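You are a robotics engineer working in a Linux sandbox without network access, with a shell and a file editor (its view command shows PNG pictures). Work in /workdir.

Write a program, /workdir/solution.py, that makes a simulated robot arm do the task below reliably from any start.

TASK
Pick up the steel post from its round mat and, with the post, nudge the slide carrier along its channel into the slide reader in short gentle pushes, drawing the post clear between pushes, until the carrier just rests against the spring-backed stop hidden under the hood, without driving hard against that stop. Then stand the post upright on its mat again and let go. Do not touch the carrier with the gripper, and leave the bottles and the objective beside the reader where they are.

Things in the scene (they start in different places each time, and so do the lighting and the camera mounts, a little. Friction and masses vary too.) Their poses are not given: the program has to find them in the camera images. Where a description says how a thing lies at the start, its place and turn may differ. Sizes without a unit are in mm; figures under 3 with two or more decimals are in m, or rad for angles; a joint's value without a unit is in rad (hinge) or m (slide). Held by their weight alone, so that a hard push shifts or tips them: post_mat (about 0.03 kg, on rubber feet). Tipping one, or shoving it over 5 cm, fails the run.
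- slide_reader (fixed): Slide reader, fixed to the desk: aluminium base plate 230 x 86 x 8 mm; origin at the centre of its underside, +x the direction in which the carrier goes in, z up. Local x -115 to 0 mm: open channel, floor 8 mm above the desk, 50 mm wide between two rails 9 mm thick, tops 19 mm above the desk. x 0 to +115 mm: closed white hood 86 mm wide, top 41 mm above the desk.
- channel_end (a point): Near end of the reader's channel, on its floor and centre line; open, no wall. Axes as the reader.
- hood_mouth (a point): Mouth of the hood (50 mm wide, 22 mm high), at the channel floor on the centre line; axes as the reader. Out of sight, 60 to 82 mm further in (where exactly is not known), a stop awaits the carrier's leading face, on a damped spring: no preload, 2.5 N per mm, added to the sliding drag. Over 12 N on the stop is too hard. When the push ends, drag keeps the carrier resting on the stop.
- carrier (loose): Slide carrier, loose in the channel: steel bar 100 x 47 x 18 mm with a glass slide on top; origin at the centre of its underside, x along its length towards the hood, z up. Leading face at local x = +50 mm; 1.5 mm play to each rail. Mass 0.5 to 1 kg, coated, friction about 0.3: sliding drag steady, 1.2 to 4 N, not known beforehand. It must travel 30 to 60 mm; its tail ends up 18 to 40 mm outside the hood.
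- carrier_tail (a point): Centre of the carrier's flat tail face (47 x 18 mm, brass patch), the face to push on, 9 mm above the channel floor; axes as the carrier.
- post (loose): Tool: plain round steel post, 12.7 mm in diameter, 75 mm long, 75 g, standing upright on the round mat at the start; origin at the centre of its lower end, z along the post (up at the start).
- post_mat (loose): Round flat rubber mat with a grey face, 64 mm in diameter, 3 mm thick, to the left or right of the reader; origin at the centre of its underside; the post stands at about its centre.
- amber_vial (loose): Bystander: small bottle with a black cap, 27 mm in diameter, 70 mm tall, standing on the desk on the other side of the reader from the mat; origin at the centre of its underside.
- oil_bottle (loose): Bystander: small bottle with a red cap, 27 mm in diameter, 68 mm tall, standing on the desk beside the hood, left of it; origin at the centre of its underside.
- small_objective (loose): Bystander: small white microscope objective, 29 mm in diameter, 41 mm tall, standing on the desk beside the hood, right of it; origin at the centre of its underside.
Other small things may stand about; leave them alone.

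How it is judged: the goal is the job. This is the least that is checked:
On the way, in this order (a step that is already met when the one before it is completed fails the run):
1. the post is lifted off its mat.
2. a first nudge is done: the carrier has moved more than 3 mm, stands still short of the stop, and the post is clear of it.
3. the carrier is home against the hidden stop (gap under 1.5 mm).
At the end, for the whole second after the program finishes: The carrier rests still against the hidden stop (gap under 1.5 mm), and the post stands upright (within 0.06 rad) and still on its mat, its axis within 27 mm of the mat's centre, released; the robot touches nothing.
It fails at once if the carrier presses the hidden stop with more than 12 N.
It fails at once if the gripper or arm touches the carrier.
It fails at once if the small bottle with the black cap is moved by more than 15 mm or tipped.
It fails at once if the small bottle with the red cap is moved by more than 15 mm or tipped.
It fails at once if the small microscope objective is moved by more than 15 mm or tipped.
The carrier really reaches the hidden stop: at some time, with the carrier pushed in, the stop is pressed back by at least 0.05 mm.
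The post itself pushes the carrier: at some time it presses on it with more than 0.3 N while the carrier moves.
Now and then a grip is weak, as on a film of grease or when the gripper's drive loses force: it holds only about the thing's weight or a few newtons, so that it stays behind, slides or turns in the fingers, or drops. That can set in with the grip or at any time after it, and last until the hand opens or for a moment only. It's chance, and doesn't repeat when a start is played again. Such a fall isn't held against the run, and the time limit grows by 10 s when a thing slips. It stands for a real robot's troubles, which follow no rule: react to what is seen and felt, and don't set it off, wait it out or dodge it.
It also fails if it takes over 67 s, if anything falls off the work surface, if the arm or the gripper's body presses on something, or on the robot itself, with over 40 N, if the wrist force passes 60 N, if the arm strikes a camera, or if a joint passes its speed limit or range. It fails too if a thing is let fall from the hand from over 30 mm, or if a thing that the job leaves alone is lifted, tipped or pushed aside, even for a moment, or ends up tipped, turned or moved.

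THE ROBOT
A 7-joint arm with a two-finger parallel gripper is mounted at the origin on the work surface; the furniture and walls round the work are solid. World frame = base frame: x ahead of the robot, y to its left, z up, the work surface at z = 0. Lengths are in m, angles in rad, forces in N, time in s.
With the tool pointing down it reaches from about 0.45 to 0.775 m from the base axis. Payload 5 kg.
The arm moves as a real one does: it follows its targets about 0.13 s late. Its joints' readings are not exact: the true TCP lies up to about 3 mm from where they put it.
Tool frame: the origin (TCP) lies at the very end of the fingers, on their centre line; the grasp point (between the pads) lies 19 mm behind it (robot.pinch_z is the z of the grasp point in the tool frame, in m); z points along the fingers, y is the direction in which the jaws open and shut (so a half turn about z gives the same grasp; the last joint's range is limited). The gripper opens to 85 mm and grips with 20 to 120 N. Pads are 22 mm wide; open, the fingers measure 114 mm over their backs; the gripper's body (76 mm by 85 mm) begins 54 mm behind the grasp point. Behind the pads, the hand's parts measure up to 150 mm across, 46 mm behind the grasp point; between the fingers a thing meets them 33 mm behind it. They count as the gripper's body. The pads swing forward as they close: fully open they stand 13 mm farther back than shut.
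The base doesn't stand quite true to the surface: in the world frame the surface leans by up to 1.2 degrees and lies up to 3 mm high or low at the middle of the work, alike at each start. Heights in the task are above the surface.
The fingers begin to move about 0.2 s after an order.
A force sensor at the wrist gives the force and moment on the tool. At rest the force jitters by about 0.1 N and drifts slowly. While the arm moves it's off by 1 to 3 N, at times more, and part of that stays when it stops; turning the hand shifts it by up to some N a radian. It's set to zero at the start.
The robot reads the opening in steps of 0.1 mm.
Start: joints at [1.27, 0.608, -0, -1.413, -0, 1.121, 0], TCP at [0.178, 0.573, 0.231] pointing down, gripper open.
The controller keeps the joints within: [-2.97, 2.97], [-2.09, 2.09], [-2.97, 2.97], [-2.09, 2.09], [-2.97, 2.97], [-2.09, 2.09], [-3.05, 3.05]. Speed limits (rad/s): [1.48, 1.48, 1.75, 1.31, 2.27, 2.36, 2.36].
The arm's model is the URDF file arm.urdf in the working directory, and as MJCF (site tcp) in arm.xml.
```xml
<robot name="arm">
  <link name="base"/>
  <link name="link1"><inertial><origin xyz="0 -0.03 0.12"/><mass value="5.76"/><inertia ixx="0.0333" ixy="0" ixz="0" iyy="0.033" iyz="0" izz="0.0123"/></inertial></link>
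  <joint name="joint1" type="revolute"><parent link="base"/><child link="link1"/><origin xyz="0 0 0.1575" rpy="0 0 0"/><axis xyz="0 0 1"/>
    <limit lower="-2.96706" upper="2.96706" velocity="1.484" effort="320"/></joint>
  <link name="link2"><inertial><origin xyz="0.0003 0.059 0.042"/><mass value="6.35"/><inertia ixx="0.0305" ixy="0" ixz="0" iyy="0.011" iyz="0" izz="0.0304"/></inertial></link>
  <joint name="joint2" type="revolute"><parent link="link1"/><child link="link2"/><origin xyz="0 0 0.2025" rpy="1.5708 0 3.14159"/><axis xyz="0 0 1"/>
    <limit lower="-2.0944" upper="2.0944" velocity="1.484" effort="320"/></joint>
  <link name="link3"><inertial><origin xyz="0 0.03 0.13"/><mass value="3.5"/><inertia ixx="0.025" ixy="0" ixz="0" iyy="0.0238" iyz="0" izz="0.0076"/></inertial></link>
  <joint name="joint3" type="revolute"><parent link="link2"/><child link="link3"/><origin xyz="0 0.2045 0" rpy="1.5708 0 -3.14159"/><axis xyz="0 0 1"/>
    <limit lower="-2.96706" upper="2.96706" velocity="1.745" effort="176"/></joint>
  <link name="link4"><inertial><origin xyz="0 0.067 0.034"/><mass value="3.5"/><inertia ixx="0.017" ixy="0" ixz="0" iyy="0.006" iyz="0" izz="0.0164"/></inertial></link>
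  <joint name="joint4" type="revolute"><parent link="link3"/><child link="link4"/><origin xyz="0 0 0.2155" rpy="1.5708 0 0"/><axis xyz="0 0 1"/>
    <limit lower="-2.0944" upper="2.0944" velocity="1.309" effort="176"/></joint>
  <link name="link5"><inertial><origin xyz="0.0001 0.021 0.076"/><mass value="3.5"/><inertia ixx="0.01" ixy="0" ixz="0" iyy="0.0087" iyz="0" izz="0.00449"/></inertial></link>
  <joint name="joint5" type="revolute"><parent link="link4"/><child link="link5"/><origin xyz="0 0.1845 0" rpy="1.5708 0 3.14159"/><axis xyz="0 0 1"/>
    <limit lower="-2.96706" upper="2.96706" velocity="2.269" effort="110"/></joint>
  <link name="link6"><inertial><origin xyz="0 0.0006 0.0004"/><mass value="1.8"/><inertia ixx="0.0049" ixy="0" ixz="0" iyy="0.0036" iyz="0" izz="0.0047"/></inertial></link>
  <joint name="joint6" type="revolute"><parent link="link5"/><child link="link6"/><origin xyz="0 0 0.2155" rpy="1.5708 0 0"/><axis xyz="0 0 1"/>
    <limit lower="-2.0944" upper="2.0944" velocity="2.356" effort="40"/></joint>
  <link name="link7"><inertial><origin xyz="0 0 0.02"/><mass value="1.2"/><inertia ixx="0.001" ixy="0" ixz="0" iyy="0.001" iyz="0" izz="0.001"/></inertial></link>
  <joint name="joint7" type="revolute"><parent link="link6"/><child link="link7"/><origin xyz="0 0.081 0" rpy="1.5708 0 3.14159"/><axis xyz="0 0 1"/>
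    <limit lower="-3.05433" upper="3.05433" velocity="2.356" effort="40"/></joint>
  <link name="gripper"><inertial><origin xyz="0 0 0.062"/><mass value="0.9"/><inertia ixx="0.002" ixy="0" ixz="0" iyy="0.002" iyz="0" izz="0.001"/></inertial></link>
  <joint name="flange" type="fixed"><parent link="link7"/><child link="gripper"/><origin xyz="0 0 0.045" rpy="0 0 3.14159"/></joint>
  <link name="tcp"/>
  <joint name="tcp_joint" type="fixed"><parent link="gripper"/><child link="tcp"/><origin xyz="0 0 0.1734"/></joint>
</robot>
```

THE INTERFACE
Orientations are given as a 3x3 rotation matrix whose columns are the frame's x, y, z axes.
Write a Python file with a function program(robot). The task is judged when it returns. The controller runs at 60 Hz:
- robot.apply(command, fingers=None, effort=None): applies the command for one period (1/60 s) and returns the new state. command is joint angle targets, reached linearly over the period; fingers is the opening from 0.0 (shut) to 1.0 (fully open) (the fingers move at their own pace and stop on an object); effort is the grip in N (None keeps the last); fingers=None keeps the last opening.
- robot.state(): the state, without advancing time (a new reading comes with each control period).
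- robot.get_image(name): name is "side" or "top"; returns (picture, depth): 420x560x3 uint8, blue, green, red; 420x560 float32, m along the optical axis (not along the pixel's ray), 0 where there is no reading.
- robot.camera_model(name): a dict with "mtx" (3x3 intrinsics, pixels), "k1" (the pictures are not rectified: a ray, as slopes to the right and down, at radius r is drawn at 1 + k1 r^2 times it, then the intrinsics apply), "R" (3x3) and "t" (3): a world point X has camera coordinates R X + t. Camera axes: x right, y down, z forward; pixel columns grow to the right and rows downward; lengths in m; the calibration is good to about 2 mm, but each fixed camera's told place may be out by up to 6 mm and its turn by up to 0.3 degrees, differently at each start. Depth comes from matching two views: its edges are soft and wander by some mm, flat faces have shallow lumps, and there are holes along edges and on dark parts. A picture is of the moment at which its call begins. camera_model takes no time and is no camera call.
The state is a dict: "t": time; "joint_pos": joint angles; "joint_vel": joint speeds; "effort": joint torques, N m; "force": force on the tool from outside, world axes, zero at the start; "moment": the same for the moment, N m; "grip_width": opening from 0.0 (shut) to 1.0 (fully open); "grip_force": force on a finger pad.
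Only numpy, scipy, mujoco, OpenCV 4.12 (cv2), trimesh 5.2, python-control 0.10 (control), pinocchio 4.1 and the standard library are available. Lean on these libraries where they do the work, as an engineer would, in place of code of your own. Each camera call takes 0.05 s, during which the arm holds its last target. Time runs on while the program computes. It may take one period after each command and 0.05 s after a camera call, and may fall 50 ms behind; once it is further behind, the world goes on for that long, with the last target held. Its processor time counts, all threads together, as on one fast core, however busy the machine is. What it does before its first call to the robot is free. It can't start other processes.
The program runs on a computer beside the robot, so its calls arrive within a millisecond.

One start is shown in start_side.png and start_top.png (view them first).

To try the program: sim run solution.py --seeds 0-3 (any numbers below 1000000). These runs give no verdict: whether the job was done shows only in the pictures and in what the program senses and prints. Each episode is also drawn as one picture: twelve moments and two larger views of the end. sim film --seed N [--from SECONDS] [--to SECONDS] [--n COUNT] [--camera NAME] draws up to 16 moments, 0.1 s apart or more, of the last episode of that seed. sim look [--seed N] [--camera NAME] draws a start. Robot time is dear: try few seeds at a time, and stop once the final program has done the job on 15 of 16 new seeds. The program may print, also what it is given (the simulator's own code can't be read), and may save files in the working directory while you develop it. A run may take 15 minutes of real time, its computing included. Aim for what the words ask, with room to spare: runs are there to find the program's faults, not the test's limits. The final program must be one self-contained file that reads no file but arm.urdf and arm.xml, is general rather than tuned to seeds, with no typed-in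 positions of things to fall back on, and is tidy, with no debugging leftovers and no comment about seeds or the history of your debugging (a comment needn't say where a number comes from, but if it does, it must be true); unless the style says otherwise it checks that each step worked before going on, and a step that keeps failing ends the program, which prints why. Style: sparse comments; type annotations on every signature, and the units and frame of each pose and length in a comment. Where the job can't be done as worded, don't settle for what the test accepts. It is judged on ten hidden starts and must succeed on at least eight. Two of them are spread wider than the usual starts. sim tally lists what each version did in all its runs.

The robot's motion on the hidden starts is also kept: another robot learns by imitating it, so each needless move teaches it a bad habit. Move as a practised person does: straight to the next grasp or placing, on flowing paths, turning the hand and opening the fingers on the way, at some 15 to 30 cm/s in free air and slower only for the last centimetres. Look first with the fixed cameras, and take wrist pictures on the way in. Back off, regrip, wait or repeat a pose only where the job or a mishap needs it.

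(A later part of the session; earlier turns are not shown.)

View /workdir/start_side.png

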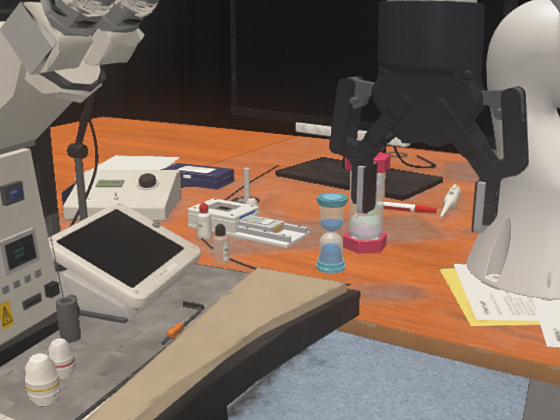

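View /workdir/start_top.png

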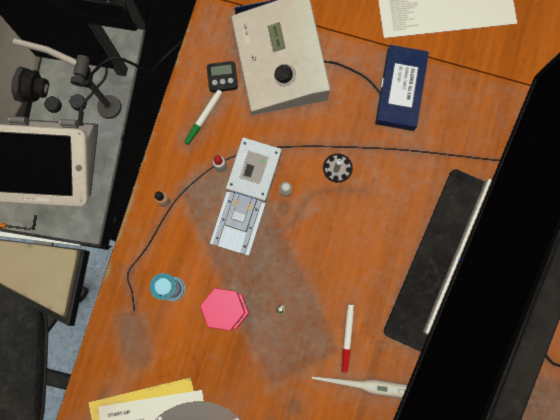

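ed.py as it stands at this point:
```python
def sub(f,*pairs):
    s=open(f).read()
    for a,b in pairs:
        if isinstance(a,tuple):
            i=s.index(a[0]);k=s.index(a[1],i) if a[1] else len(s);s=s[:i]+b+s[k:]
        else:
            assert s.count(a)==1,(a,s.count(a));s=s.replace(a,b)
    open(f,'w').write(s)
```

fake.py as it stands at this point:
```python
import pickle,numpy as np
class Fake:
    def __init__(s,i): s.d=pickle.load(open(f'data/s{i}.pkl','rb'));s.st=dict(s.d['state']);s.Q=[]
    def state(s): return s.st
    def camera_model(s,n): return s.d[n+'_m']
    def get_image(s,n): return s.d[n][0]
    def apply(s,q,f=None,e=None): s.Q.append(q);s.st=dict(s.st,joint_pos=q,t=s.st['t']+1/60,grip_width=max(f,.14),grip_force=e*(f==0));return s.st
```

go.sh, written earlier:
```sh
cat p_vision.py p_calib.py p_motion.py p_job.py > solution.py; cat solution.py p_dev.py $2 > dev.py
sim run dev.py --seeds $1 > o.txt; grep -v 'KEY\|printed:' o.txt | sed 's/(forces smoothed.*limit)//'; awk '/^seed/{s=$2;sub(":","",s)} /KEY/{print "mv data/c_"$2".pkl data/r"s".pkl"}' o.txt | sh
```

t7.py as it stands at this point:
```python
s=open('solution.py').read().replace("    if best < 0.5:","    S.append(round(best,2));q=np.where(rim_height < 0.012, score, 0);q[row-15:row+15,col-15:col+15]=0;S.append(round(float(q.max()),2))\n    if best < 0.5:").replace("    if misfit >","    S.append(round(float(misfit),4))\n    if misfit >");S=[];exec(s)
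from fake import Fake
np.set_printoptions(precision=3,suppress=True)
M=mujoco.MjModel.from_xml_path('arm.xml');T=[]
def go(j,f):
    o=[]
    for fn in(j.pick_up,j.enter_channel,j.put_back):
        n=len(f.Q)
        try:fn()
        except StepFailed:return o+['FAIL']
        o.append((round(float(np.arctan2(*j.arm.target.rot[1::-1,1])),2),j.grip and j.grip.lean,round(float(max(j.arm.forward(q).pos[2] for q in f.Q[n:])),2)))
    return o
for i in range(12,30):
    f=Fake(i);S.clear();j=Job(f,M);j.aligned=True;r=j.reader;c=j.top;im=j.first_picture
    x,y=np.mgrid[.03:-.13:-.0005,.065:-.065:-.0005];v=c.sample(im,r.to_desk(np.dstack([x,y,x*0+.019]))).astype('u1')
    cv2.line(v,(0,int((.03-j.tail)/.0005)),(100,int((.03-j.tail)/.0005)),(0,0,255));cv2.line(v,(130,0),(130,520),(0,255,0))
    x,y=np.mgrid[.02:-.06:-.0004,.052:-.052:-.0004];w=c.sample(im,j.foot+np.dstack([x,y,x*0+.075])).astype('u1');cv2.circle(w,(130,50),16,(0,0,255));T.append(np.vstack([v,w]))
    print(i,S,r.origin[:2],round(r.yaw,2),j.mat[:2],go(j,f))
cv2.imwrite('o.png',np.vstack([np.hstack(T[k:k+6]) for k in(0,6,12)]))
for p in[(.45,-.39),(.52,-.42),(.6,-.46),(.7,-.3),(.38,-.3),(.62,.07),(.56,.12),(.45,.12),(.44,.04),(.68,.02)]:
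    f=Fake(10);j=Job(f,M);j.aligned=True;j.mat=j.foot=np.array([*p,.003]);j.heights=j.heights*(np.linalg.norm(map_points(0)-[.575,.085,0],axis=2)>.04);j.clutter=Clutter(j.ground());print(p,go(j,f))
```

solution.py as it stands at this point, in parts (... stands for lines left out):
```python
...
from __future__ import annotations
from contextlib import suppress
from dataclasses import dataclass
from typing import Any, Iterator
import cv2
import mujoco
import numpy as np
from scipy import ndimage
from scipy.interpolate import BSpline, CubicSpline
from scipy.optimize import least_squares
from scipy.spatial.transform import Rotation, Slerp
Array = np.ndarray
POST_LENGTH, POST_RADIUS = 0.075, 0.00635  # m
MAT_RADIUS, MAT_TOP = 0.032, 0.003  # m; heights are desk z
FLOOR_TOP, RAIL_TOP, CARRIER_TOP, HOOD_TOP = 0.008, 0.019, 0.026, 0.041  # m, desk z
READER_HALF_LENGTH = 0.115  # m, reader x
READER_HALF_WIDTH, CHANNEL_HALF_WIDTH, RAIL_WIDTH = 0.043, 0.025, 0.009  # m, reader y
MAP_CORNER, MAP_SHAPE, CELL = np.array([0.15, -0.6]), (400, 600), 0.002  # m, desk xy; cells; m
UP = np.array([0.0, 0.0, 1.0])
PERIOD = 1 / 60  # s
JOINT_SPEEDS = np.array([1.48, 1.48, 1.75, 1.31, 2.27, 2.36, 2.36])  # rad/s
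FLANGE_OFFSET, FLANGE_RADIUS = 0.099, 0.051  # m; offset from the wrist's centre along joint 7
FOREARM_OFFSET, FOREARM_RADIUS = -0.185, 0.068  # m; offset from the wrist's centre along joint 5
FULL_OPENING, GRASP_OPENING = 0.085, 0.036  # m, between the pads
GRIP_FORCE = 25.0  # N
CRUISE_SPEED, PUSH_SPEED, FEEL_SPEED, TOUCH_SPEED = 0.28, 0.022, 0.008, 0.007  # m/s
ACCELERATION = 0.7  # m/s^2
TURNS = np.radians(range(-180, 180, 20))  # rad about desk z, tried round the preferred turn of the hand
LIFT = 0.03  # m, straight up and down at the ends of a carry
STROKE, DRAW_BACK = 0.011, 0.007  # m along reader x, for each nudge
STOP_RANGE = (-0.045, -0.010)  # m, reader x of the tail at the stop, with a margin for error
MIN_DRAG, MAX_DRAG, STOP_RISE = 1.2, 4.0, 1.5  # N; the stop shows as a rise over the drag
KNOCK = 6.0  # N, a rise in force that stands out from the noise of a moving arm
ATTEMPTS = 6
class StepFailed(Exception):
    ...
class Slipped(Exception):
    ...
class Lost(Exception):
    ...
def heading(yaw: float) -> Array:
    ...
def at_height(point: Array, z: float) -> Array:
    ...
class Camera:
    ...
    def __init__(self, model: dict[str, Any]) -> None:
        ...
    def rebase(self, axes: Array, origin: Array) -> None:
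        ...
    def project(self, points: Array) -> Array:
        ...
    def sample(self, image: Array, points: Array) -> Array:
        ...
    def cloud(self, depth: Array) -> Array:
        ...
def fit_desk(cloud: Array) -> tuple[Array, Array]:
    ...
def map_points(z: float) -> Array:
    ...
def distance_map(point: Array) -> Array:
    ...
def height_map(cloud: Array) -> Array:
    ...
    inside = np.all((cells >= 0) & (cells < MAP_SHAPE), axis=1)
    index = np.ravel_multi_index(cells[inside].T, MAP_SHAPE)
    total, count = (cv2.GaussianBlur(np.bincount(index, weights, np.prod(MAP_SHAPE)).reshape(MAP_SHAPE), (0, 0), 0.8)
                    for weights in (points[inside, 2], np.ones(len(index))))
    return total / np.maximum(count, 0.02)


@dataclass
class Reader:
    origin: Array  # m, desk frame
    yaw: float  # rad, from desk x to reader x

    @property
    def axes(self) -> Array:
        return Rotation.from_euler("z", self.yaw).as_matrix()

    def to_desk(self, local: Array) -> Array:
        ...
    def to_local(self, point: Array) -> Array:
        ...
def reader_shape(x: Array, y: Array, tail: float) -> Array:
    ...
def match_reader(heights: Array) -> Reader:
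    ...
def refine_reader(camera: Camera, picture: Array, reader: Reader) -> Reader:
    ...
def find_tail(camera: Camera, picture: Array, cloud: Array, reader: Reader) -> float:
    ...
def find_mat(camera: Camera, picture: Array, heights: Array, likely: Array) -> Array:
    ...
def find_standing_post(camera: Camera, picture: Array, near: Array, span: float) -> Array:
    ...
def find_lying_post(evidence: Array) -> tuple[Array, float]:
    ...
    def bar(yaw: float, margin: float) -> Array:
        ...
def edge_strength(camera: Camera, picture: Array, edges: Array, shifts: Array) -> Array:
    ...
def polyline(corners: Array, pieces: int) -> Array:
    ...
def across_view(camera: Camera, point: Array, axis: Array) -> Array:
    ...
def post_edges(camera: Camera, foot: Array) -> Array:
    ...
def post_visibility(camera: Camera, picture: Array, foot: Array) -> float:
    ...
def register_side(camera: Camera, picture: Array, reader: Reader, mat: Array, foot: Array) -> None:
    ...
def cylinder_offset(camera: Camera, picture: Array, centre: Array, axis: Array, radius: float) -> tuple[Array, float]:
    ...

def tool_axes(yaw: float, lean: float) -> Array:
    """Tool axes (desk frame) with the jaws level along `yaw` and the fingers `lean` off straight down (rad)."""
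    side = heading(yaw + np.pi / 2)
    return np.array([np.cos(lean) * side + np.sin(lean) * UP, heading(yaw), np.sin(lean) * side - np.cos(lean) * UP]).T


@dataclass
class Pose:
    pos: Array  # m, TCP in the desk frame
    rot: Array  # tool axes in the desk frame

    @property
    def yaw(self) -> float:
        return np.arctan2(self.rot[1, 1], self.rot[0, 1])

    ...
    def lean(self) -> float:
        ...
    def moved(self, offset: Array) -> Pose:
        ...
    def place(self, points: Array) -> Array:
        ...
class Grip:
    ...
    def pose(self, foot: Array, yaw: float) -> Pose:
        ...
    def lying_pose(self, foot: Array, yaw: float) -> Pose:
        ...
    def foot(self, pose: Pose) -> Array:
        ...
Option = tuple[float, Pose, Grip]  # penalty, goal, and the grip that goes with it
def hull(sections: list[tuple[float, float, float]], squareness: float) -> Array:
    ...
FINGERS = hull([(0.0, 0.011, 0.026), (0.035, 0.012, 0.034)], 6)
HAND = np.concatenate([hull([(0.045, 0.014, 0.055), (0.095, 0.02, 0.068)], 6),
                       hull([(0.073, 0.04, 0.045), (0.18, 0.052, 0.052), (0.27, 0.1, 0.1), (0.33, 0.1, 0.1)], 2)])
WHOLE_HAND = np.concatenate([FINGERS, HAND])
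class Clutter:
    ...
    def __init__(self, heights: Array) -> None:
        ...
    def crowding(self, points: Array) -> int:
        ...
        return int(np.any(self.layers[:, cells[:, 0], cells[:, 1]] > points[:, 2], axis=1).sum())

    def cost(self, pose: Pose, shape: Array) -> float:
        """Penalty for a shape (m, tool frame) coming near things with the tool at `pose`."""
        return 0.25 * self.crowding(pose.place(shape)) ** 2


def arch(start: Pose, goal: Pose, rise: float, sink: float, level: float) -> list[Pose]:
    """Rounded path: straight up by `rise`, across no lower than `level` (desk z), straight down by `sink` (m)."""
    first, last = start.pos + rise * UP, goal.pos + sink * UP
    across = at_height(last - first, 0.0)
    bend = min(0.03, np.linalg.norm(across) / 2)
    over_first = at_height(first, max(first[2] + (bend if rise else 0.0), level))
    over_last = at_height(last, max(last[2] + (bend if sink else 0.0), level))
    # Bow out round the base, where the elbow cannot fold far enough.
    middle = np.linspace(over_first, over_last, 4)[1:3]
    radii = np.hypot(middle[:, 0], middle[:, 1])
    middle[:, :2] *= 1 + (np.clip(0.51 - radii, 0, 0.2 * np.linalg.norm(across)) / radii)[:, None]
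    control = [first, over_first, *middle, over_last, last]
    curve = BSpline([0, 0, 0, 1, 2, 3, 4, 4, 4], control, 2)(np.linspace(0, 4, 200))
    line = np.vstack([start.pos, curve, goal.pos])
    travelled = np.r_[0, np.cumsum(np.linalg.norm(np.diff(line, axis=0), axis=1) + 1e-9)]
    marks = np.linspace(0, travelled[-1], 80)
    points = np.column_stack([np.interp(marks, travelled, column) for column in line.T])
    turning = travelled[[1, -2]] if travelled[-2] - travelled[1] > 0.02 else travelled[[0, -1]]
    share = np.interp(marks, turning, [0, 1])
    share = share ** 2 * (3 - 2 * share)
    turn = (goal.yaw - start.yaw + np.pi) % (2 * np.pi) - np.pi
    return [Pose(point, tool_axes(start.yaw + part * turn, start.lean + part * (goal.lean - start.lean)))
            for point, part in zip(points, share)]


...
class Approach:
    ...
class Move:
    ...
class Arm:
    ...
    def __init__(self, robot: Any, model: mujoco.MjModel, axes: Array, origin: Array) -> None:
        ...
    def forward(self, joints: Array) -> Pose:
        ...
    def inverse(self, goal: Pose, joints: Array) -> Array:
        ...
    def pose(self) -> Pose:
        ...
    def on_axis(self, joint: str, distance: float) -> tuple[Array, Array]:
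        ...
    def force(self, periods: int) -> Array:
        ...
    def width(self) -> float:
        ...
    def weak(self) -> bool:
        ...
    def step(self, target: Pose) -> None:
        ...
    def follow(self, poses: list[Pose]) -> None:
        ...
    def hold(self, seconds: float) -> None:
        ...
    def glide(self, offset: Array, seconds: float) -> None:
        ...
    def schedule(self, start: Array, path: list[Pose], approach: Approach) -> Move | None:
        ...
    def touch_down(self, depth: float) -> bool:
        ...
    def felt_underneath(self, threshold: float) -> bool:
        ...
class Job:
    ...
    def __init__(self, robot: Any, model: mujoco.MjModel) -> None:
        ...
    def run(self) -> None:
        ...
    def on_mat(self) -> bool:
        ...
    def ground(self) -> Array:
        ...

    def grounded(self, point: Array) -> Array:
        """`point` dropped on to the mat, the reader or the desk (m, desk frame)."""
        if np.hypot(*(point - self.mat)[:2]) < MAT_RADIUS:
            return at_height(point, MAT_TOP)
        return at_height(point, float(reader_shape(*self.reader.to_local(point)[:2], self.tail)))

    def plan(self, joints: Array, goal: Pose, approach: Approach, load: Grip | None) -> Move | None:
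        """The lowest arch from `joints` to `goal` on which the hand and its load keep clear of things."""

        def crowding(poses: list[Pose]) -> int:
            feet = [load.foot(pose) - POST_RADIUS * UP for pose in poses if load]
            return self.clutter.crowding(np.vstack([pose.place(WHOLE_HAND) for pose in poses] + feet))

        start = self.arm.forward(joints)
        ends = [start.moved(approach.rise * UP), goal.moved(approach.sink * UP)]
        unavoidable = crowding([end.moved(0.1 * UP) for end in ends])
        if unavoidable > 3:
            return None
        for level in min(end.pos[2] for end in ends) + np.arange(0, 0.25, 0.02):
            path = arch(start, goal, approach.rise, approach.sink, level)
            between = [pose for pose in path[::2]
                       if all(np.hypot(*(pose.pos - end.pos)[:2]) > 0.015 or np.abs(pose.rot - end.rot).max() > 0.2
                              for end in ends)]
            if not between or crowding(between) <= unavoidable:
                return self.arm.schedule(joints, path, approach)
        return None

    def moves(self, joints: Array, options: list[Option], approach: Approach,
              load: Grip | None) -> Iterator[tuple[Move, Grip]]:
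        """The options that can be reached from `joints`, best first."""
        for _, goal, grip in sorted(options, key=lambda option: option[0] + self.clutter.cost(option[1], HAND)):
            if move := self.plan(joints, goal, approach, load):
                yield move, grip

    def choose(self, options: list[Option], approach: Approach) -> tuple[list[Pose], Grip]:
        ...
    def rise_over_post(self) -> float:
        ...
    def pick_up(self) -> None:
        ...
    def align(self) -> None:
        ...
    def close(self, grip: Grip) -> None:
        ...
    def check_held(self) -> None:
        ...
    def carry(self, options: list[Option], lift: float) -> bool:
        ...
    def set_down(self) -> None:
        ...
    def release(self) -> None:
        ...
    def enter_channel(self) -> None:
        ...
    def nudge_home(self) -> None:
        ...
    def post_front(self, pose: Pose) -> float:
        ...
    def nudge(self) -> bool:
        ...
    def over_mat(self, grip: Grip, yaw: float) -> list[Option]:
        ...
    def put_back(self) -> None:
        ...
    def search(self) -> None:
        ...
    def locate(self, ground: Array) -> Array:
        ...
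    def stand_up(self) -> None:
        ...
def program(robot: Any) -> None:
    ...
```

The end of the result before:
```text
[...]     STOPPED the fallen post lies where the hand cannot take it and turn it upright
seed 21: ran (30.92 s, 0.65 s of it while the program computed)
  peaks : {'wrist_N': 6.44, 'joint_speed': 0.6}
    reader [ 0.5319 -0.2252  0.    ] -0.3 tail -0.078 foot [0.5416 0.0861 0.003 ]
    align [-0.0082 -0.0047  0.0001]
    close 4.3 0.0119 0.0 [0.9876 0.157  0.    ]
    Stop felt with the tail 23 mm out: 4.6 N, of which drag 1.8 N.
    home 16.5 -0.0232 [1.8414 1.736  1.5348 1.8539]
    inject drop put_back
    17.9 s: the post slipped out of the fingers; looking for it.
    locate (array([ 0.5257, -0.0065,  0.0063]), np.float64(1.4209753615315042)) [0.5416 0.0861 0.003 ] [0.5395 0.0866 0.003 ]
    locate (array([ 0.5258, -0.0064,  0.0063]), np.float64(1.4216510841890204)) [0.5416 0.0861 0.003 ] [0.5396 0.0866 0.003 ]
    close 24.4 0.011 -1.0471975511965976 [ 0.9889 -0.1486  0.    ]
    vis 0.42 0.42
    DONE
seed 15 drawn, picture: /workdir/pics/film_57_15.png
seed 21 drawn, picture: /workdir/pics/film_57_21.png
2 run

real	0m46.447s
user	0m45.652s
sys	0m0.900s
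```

```bash
cd /workdir; python3 - <<'E'
from ed import sub
sub('p_motion.py',('sink: float, level: float)','sink: float, level: float, staggered: bool)'),
('''straight down by `sink` (m)."""''','''straight down by `sink` (m).

    The hand turns and leans on the way across; if `staggered`, it turns first and leans afterwards.
    """'''),
(('    share = np.interp(marks, turning','\n\n@dataclass\nclass Approach'),'''    share = np.interp(marks, turning, [0, 1])
    shares = np.clip([share / 0.6, (share - 0.4) / 0.6] if staggered else [share, share], 0, 1)
    turn = (goal.yaw - start.yaw + np.pi) % (2 * np.pi) - np.pi
    return [Pose(point, tool_axes(start.yaw + turned * turn, start.lean + leant * (goal.lean - start.lean)))
            for point, turned, leant in zip(points, *(shares ** 2 * (3 - 2 * shares)))]
'''))
sub('p_job.py',('load: Grip | None) -> Move | None','load: Grip | None, staggered: bool) -> Move | None'),('approach.sink, level)','approach.sink, level, staggered)'),
('''            if move := self.plan(joints, goal, approach, load):
''','''            move = self.plan(joints, goal, approach, load, False) or self.plan(joints, goal, approach, load, True)
            if move:
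'''))
E
cat p_vision.py p_calib.py p_motion.py p_job.py > solution.py
cat > t9.py <<'E'
from solution import *
from fake import Fake
import time
np.set_printoptions(precision=3,suppress=True)
M=mujoco.MjModel.from_xml_path('arm.xml');rng=np.random.default_rng(0);ok=n=0;T=[]
for k in range(60):
    f=Fake(k%30);j=Job(f,M);j.aligned=True;j.locate=lambda g:0;j.search();j.arm.touch_down=lambda d,a=j.arm:a.glide(-.007*UP,.3)
    u=rng.uniform();c=u*j.mat+(1-u)*j.reader.to_desk([-.07,0,0])+rng.normal(size=3)*.03;c=j.grounded(c)+POST_RADIUS*UP;y=rng.uniform(0,3.14)
    if k==15:c,y=np.array([.4711,-.328,.0063]),-1.098
    if j.clutter.crowding(c+np.linspace(-.037,.037,15)[:,None]*heading(y))>3:continue
    j.fallen=c,y;n+=1;t=time.process_time()
    try:j.stand_up();j.pick_up();ok+=1;T.append((time.process_time()-t,f.st['t']))
    except StepFailed as e:print(k,j.reader.to_local(c),c,round(y,2),e)
print(ok,n,np.max(T,0))
E
OMP_NUM_THREADS=1 python3 t9.py
```

```text
6 [-0.127 -0.101  0.006] [ 0.439 -0.238  0.006] 1.65 there is no clear way to the next pose
10 [-0.03  -0.159  0.006] [ 0.445 -0.333  0.006] 1.06 there is no clear way to the next pose
12 [-0.11   0.105  0.009] [ 0.444 -0.021  0.009] 0.94 there is no clear way to the next pose
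15 [ 0.036 -0.137  0.006] [ 0.471 -0.328  0.006] -1.1 there is no clear way to the next pose
27 [-0.111 -0.115  0.006] [ 0.439 -0.23   0.006] 1.74 the fallen post lies where the hand cannot take it and turn it upright
28 [-0.01  -0.066  0.006] [ 0.573 -0.183  0.006] 2.86 the fallen post lies where the hand cannot take it and turn it upright
35 [ 0.009 -0.18   0.006] [ 0.583 -0.315  0.006] 2.7 the fallen post lies where the hand cannot take it and turn it upright
57 [-0.181 -0.117  0.006] [ 0.371 -0.216  0.006] 1.5 the fallen post lies where the hand cannot take it and turn it upright
32 40 [ 2.423 16.517]
```

```bash
cd /workdir; sed -i 's/round(y,2),e)/round(y,2),bool(j.fallen),j.arm.joints,round(j.arm.target.yaw,2),round(j.arm.target.lean,2))/;s/range(60)/range(16)/' t9.py; OMP_NUM_THREADS=1 python3 t9.py
```

```text
6 [-0.127 -0.101  0.006] [ 0.439 -0.238  0.006] 1.65 True [-0.142  0.827  0.    -2.009 -1.284  0.557 -0.592] 0.08 -0.52
10 [-0.03  -0.159  0.006] [ 0.445 -0.333  0.006] 1.06 True [-0.324  0.958  0.    -1.612 -0.751  0.834 -0.789] -0.52 -0.52
12 [-0.11   0.105  0.009] [ 0.444 -0.021  0.009] 0.94 True [ 0.222  0.962 -0.    -1.615 -0.416  1.02  -0.41 ] -0.63 -0.52
15 [ 0.036 -0.137  0.006] [ 0.471 -0.328  0.006] -1.1 True [-0.407  0.818 -0.    -2.013 -1.885  0.359 -0.623] 0.47 -0.52
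7 11 [ 0.945 14.717]
```

```bash
cd /workdir; cat > t10.py <<'E'
s=open('solution.py').read().replace("- 0.02):\n","- 0.02):\n                W.append(('j',len(joints),joints[-1][[3,4,5,6]]))\n");W=[];exec(s)
from fake import Fake
np.set_printoptions(precision=2,suppress=True,linewidth=200)
M=mujoco.MjModel.from_xml_path('arm.xml');j=Job(Fake(15),M);j.fallen=1
q=np.array([-0.407,0.818,0,-2.013,-1.885,0.359,-0.623]);g=Grip(1.047,.06,0);p=j.arm.forward(q)
for dz in(0,.007):
  qq=j.arm.inverse(p.moved(dz*UP),q)
  for _,goal,_ in j.over_mat(g,p.yaw):
    W.clear();print(dz,round(goal.yaw,2),j.clutter.cost(goal,HAND),[bool(j.plan(qq,goal,Approach(LIFT,LIFT),g,st)) for st in(0,1)],W)
E
python3 t10.py
```

```text
0 -2.67 1.0 [False, True] []
0 -2.32 0.0 [False, False] [('j', 56, array([-1.97, -1.35,  0.1 ,  1.48]))]
0 -1.97 0.0 [False, False] [('j', 60, array([-2.08,  2.49,  0.42, -2.81]))]
0 -1.62 6.25 [False, False] []
0 -1.27 6.25 [False, False] []
0 -0.92 6.25 [False, False] []
0 -0.57 6.25 [False, False] []
0 -0.23 6.25 [False, False] []
0 0.12 6.25 [False, False] []
0 0.47 6.25 [False, False] []
0 0.82 6.25 [False, False] [('j', 54, array([-0.41,  0.1 ,  2.11, -2.97])), ('j', 27, array([-2.08, -1.59,  0.25, -1.12]))]
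0 1.17 0.0 [False, False] [('j', 42, array([-1.22,  0.02,  1.31, -3.04])), ('j', 26, array([-2.08, -1.97,  0.21, -0.86]))]
0 1.52 0.0 [False, False] [('j', 36, array([-1.51, -0.01,  0.91, -3.04])), ('j', 22, array([-2.08, -1.96,  0.24, -0.8 ]))]
0 1.87 0.0 [False, False] [('j', 33, array([-1.65, -0.03,  0.71, -3.04]))]
0 2.22 0.0 [False, False] [('j', 31, array([-1.74, -0.05,  0.58, -3.04]))]
0 2.57 0.0 [False, False] [('j', 30, array([-1.78, -0.04,  0.52, -3.08]))]
0 2.92 0.0 [False, False] [('j', 29, array([-1.82, -0.04,  0.45, -3.11]))]
0 -3.02 0.0 [False, False] [('j', 28, array([-1.85, -0.04,  0.39, -3.13]))]
0.007 -2.67 1.0 [False, False] [('j', 27, array([-1.89, -0.05,  0.34, -3.11]))]
0.007 -2.32 0.0 [False, False] [('j', 56, array([-1.97, -1.44,  0.09,  1.56]))]
0.007 -1.97 0.0 [False, False] [('j', 60, array([-2.08,  2.5 ,  0.43, -2.82]))]
0.007 -1.62 6.25 [False, False] []
0.007 -1.27 6.25 [False, False] []
0.007 -0.92 6.25 [False, False] []
0.007 -0.57 6.25 [False, False] []
0.007 -0.23 6.25 [False, False] []
0.007 0.12 6.25 [False, False] []
0.007 0.47 6.25 [False, False] []
0.007 0.82 6.25 [False, False] [('j', 54, array([-0.36,  0.1 ,  2.14, -2.97])), ('j', 38, array([-2.  , -1.18,  0.15, -1.74]))]
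0.007 1.17 0.0 [False, False] [('j', 42, array([-1.22,  0.02,  1.32, -3.04])), ('j', 25, array([-2.07, -1.86,  0.22, -0.93]))]
0.007 1.52 0.0 [False, False] [('j', 36, array([-1.51, -0.01,  0.92, -3.04])), ('j', 22, array([-2.08, -1.9 ,  0.24, -0.86]))]
0.007 1.87 0.0 [False, False] [('j', 33, array([-1.65, -0.03,  0.72, -3.04]))]
0.007 2.22 0.0 [False, False] [('j', 31, array([-1.74, -0.05,  0.59, -3.04]))]
0.007 2.57 0.0 [False, False] [('j', 30, array([-1.78, -0.04,  0.52, -3.08]))]
0.007 2.92 0.0 [False, False] [('j', 29, array([-1.82, -0.04,  0.46, -3.11]))]
0.007 -3.02 0.0 [False, False] [('j', 28, array([-1.85, -0.04,  0.4 , -3.12]))]
```

```bash
cd /workdir; python3 - <<'E'
from ed import sub
sub('p_motion.py',('level: float, staggered: bool)','level: float, turn: float, staggered: bool)'),
('    turn = (goal.yaw - start.yaw + np.pi) % (2 * np.pi) - np.pi\n',''),('The hand turns and leans','The hand turns by `turn` (rad) and leans'))
sub('p_job.py',('level, staggered)','level, turn, staggered)'),('''        ends = [start.moved''','''        turns = goal.yaw - start.yaw + 2 * np.pi * np.array([-1, 0, 1])
        swing = np.arctan2(goal.pos[1], goal.pos[0]) - np.arctan2(start.pos[1], start.pos[0])
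        turn = turns[np.abs(joints[6] + swing - turns).argmin()]  # the way round that leaves joint 7 in range
        ends = [start.moved'''))
E
cat p_vision.py p_calib.py p_motion.py p_job.py > solution.py; sed -i 's/range(16)/range(60)/' t9.py; OMP_NUM_THREADS=1 python3 t9.py; sed -i 's/best < 0.5:",/best < 0.6:",/' t7.py; OMP_NUM_THREADS=1 python3 t7.py | grep -c FAIL; sh go.sh 15 inj.py
```

```text
12 [-0.11   0.105  0.009] [ 0.444 -0.021  0.009] 0.94 True [ 0.222  0.962 -0.    -1.615 -0.416  1.02  -0.41 ] -0.63 -0.52
27 [-0.111 -0.115  0.006] [ 0.439 -0.23   0.006] 1.74 True [ 0.536  0.362  0.    -1.775 -0.023  1.016 -1.022] -0.0 0.0
28 [-0.01  -0.066  0.006] [ 0.573 -0.183  0.006] 2.86 True [ 0.555  0.359  0.    -1.779 -0.023  1.012 -1.004] -0.0 0.0
35 [ 0.009 -0.18   0.006] [ 0.583 -0.315  0.006] 2.7 True [ 0.54   0.364  0.    -1.777 -0.019  1.013 -1.02 ] 0.0 0.0
57 [-0.181 -0.117  0.006] [ 0.371 -0.216  0.006] 1.5 True [ 0.536  0.362  0.    -1.775 -0.023  1.016 -1.022] -0.0 0.0
35 40 [ 2.258 17.267]
0
seed 15: ran (43.08 s, 1.66 s of it while the program computed)
  peaks : {'wrist_N': 7.4, 'joint_speed': 0.62}
    reader [ 0.5433 -0.2057  0.    ] -0.79 tail -0.075 foot [ 0.4973 -0.3863  0.003 ]
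    align [-0.0026 -0.0028  0.0001]
    close 5.7 0.0119 0.0 [ 0.7897 -0.6134  0.    ]
    inject drop enter_channel
    6.5 s: the post slipped out of the fingers; looking for it.
    locate (array([ 0.4712, -0.328 ,  0.0063]), np.float64(-1.0941825730329016)) [ 0.4973 -0.3863  0.003 ] [ 0.4978 -0.3817  0.003 ]
    locate (array([ 0.4713, -0.3288,  0.0063]), np.float64(-1.0994148648478363)) [ 0.4973 -0.3863  0.003 ] [ 0.4978 -0.3817  0.003 ]
    close 15.4 0.011 1.0471975511965976 [0.8909 0.4541 0.    ]
    vis 0.7 0.69
    close 26.3 0.0119 0.0 [-0.7371 -0.6758 -0.    ]
    Stop felt with the tail 24 mm out: 4.8 N, of which drag 1.5 N.
    home 38.1 -0.0243 [1.4593 1.626  1.533  1.4445]
    vis 0.7 0.69
    DONE
seed 15 drawn, picture: /workdir/pics/film_58_15.png
1 run
```

```bash
cd /workdir; awk 'length>120' solution.py; python3 -m pyflakes solution.py 2>&1 | head; sim run solution.py --seeds 1000-1007 | sed 's/(forces smoothed.*limit)//' | grep -v printed: | tee f1.txt
```

```text
seed 1000: ran (23.72 s, 0.37 s of it while the program computed)
  peaks : {'wrist_N': 7.8, 'joint_speed': 0.38}
    12.4 s: the grip on the post weakened in a push; taking it again.
    Stop felt with the tail 24 mm out: 4.7 N, of which drag 1.4 N.
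    Done: the carrier rests on the stop and the post stands on its mat.
seed 1001: ran (19.39 s, 0.36 s of it while the program computed)
  peaks : {'wrist_N': 6.69, 'joint_speed': 0.37}
    Stop felt with the tail 34 mm out: 5.2 N, of which drag 1.8 N.
    Done: the carrier rests on the stop and the post stands on its mat.
seed 1002: ran (24.3 s, 0.27 s of it while the program computed)
  peaks : {'wrist_N': 6.06, 'joint_speed': 0.56}
    11.6 s: the grip on the post weakened in a push; taking it again.
    Stop felt with the tail 30 mm out: 5.6 N, of which drag 2.5 N.
    Done: the carrier rests on the stop and the post stands on its mat.
seed 1003: ran (21.66 s, 0.28 s of it while the program computed)
  peaks : {'wrist_N': 6.5, 'joint_speed': 0.58}
    Stop felt with the tail 21 mm out: 5.5 N, of which drag 2.0 N.
    Done: the carrier rests on the stop and the post stands on its mat.
seed 1004: ran (20.91 s, 0.31 s of it while the program computed)
  peaks : {'wrist_N': 8.56, 'joint_speed': 0.37}
    Stop felt with the tail 24 mm out: 5.2 N, of which drag 2.0 N.
    Done: the carrier rests on the stop and the post stands on its mat.
seed 1005: ran (22.5 s, 0.22 s of it while the program computed)
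  peaks : {'wrist_N': 6.05, 'joint_speed': 0.6}
    Stop felt with the tail 20 mm out: 5.7 N, of which drag 2.4 N.
    Done: the carrier rests on the stop and the post stands on its mat.
seed 1006: ran (21.53 s, 0.22 s of it while the program computed)
  peaks : {'wrist_N': 6.89, 'joint_speed': 0.43}
    Stop felt with the tail 20 mm out: 5.0 N, of which drag 1.8 N.
    Done: the carrier rests on the stop and the post stands on its mat.
seed 1007: ran (20.73 s, 0.23 s of it while the program computed)
  peaks : {'wrist_N': 7.83, 'joint_speed': 0.37}
    Stop felt with the tail 26 mm out: 4.6 N, of which drag 1.5 N.
    Done: the carrier rests on the stop and the post stands on its mat.
seed 1000 drawn, picture: /workdir/pics/film_66_1000.png
seed 1001 drawn, picture: /workdir/pics/film_66_1001.png
seed 1002 drawn, picture: /workdir/pics/film_66_1002.png
seed 1003 drawn, picture: /workdir/pics/film_66_1003.png
seed 1004 drawn, picture: /workdir/pics/film_66_1004.png
seed 1005 drawn, picture: /workdir/pics/film_66_1005.png
seed 1006 drawn, picture: /workdir/pics/film_66_1006.png
seed 1007 drawn, picture: /workdir/pics/film_66_1007.png
8 run
```

```bash
cd /workdir; sim run solution.py --seeds 1008-1015 | sed 's/(forces smoothed.*limit)//' | grep -v 'printed:\|drawn' | tee f2.txt
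python3 - <<'E'
import cv2,glob,numpy as np
for n,b in(('o',1000),('o2',1008)):
    I=[cv2.imread(sorted(glob.glob(f'pics/film_*_{s}.png'))[-1])[675:] for s in range(b,b+8)]
    I=[np.hstack([i[60:390,110:450],cv2.resize(i[120:330,760:1080],None,fx=330/210,fy=330/210,interpolation=cv2.INTER_CUBIC)]) for i in I]
    cv2.imwrite(n+'.png',cv2.convertScaleAbs(np.vstack([np.hstack(I[k:k+2]) for k in(0,2,4,6)]),alpha=1.25))
E
```

View /workdir/o.png

View /workdir/o2.png

```text
seed 1008: ran (23.43 s, 0.18 s of it while the program computed)
  peaks : {'wrist_N': 8.56, 'joint_speed': 0.6}
    Stop felt with the tail 19 mm out: 4.9 N, of which drag 1.8 N.
    Done: the carrier rests on the stop and the post stands on its mat.
seed 1009: ran (22.45 s, 0.33 s of it while the program computed)
  peaks : {'wrist_N': 6.94, 'joint_speed': 0.42}
    Stop felt with the tail 20 mm out: 5.3 N, of which drag 2.0 N.
    Done: the carrier rests on the stop and the post stands on its mat.
seed 1010: ran (22.14 s, 0.31 s of it while the program computed)
  peaks : {'wrist_N': 6.77, 'joint_speed': 0.37}
    Stop felt with the tail 20 mm out: 5.5 N, of which drag 2.3 N.
    Done: the carrier rests on the stop and the post stands on its mat.
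seed 1011: ran (21.77 s, 0.18 s of it while the program computed)
  peaks : {'wrist_N': 11.72, 'joint_speed': 0.6}
    10.6 s: the grip on the post weakened in a push; taking it again.
    Stop felt with the tail 36 mm out: 4.5 N, of which drag 1.2 N.
    Done: the carrier rests on the stop and the post stands on its mat.
seed 1012: ran (22.89 s, 0.17 s of it while the program computed)
  peaks : {'wrist_N': 6.0, 'joint_speed': 0.6}
    5.7 s: the grip is too weak to lift the post; taking it again.
    Stop felt with the tail 28 mm out: 5.8 N, of which drag 2.2 N.
    Done: the carrier rests on the stop and the post stands on its mat.
seed 1013: ran (23.17 s, 0.33 s of it while the program computed)
  peaks : {'wrist_N': 5.74, 'joint_speed': 0.6}
    Stop felt with the tail 22 mm out: 4.4 N, of which drag 1.2 N.
    Done: the carrier rests on the stop and the post stands on its mat.
seed 1014: ran (21.18 s, 0.2 s of it while the program computed)
  peaks : {'wrist_N': 7.07, 'joint_speed': 0.37}
    4.2 s: the grip is too weak to lift the post; taking it again.
    Stop felt with the tail 28 mm out: 5.4 N, of which drag 1.8 N.
    Done: the carrier rests on the stop and the post stands on its mat.
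seed 1015: ran (22.07 s, 0.23 s of it while the program computed)
  peaks : {'wrist_N': 11.25, 'joint_speed': 0.37}
    7.8 s: the grip on the post weakened in a push; taking it again.
    Stop felt with the tail 32 mm out: 6.1 N, of which drag 2.7 N.
    Done: the carrier rests on the stop and the post stands on its mat.
8 run
```

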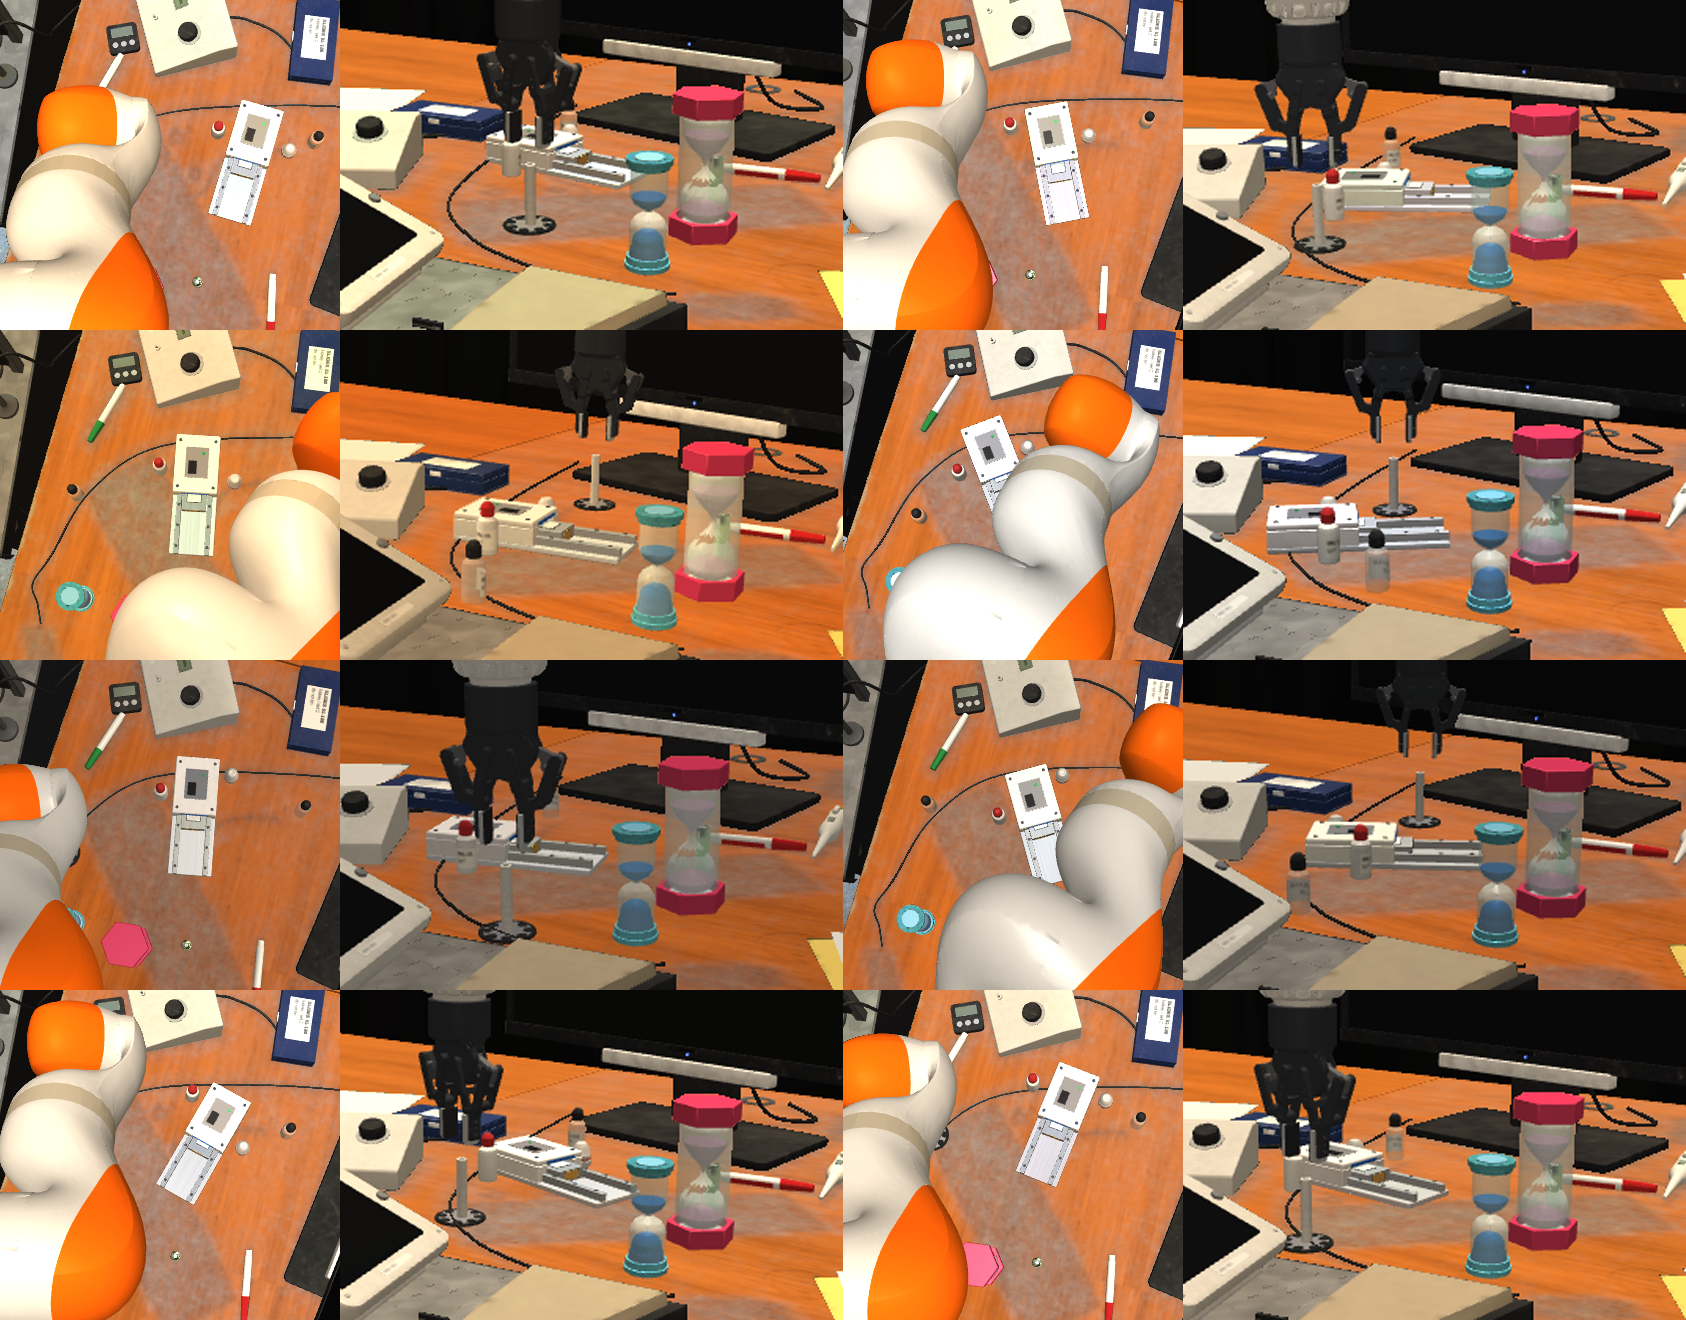

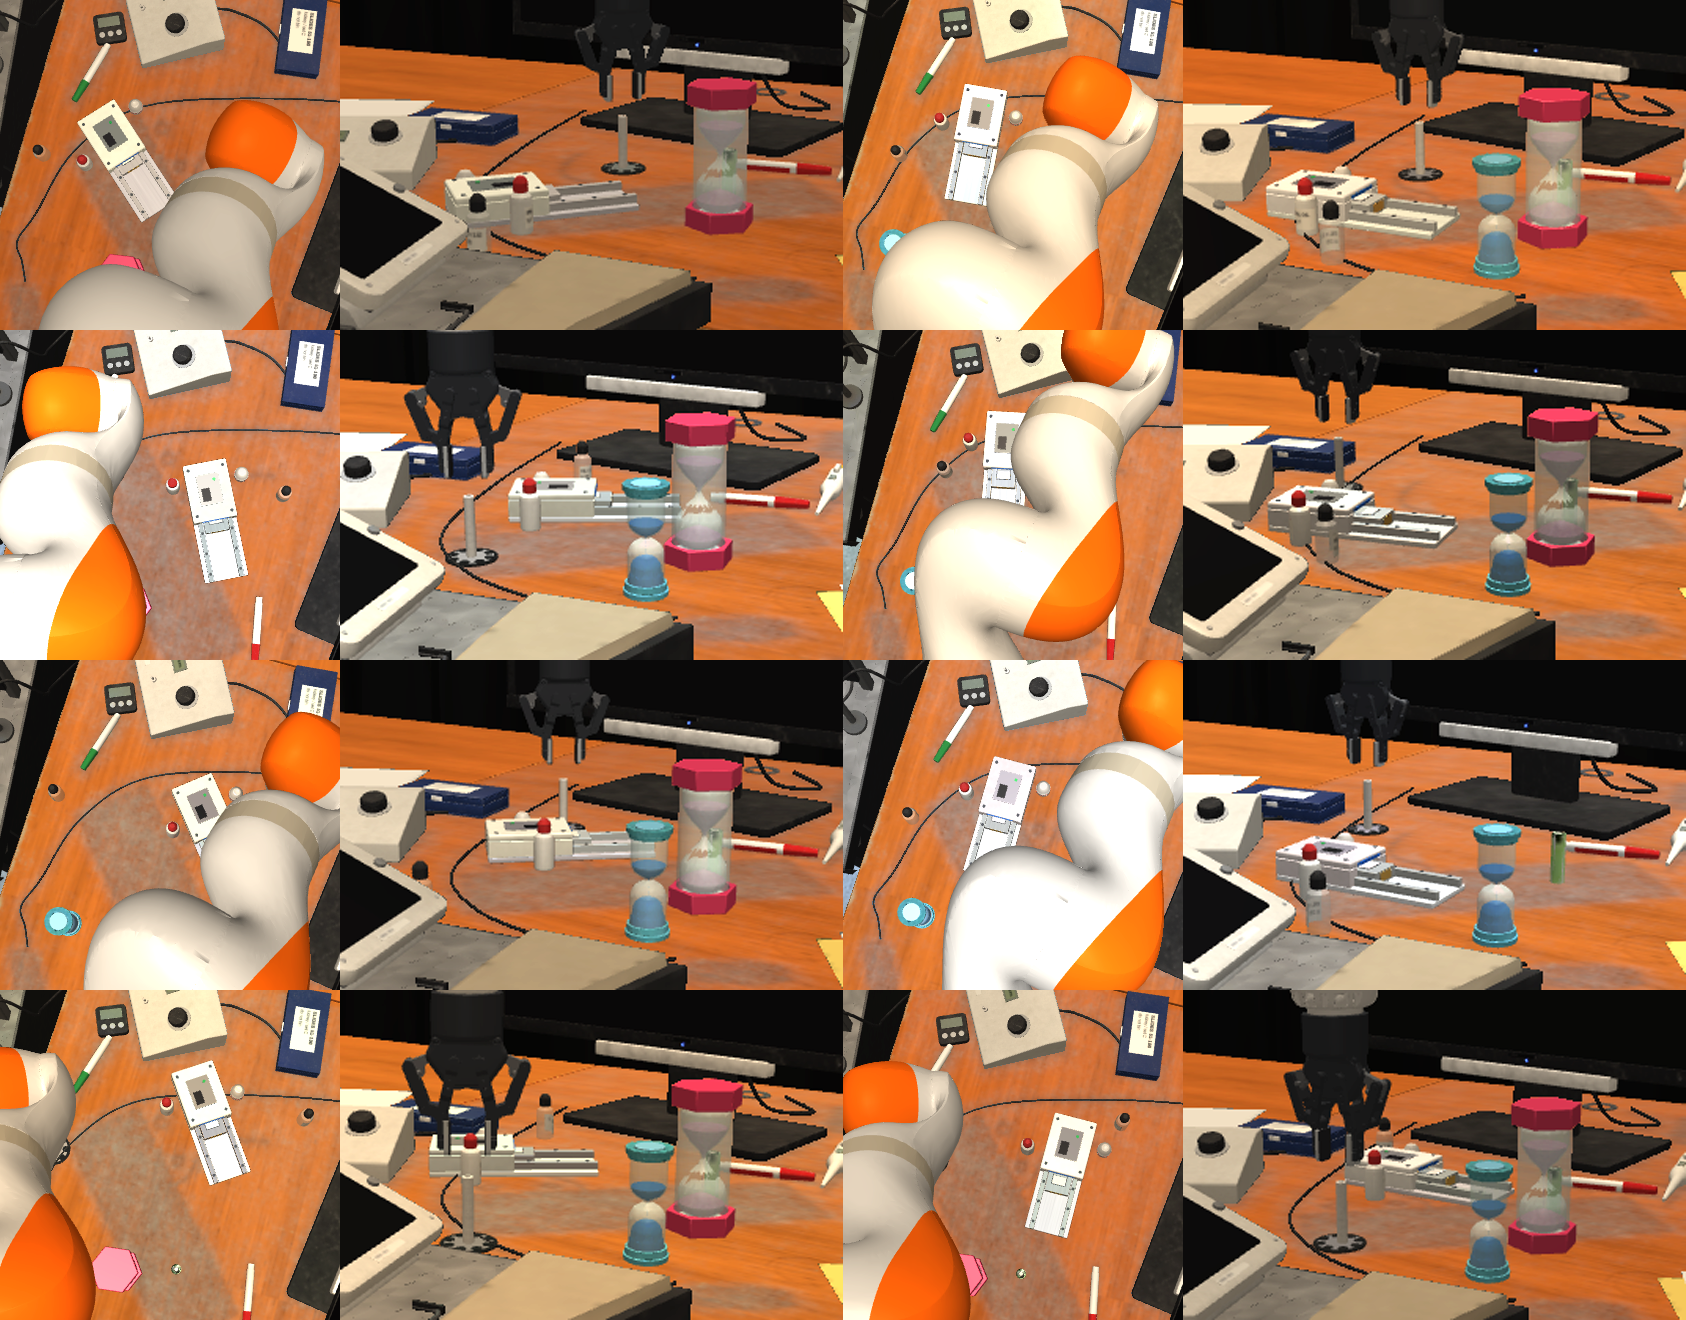

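```bash
cd /workdir; python3 - <<'E'
import ast
t=ast.parse(open('solution.py').read())
print('unannotated:',[f.name for f in ast.walk(t) if isinstance(f,ast.FunctionDef) and (f.returns is None or any(a.annotation is None and a.arg!='self' for a in f.args.args))])
E
grep -n -i 'print(\|seed\|open(\|pickle\|debug' solution.py; wc -l solution.py; sim tally | tail -25
```

```text
unannotated: []
634:                print(f"{self.arm.state['t']:.1f} s: {mishap}; taking it again.")
637:                print(f"{self.arm.state['t']:.1f} s: {mishap}; looking for it.")
834:            print(f"Stop felt with the tail {-1000 * self.tail:.0f} mm out: {push:.1f} N, of which drag {drag:.1f} N.")
930:        print("Done: the carrier rests on the stop and the post stands on its mat.")
932:        print(f"Stopped: {failure}.")
932 solution.py
version 1, cap.py: 4 runs, on seeds 0-3; peak wrist force 0 N, highest fall 0 mm, largest shift of a thing to be left alone 0 mm
version 2, cap.py: 8 runs, on seeds 4-11; peak wrist force 0 N, highest fall 0 mm, largest shift of a thing to be left alone 0 mm
version 3, cap2.py: 3 runs, on seeds 0-2; peak wrist force 2 N, highest fall 0 mm, largest shift of a thing to be left alone 0 mm
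version 4, dev.py: 9 runs, on seeds 0-8; peak wrist force 17 N, highest fall 0 mm, largest shift of a thing to be left alone 0 mm
version 5, dev.py: 6 runs, on seeds 6-11; peak wrist force 8 N, highest fall 0 mm, largest shift of a thing to be left alone 0 mm
version 6, dev.py: 4 runs, on seeds 0-3; peak wrist force 28 N, highest fall 44 mm, largest shift of a thing to be left alone 0 mm
version 7, cap.py: 18 runs, on seeds 12-29; peak wrist force 0 N, highest fall 0 mm, largest shift of a thing to be left alone 0 mm
version 8, dev.py: 3 runs, on seeds 1,15,24; peak wrist force 13 N, highest fall 21 mm, largest shift of a thing to be left alone 0 mm
version 9, dev.py: 2 runs, on seeds 15,21; peak wrist force 6 N, highest fall 44 mm, largest shift of a thing to be left alone 0 mm
version 10, dev.py: 1 runs, on seeds 15; peak wrist force 7 N, highest fall 15 mm, largest shift of a thing to be left alone 0 mm
version 11, solution.py as it stands: 16 runs, on seeds 1000-1015; peak wrist force 12 N, highest fall 0 mm, largest shift of a thing to be left alone 0 mm
```

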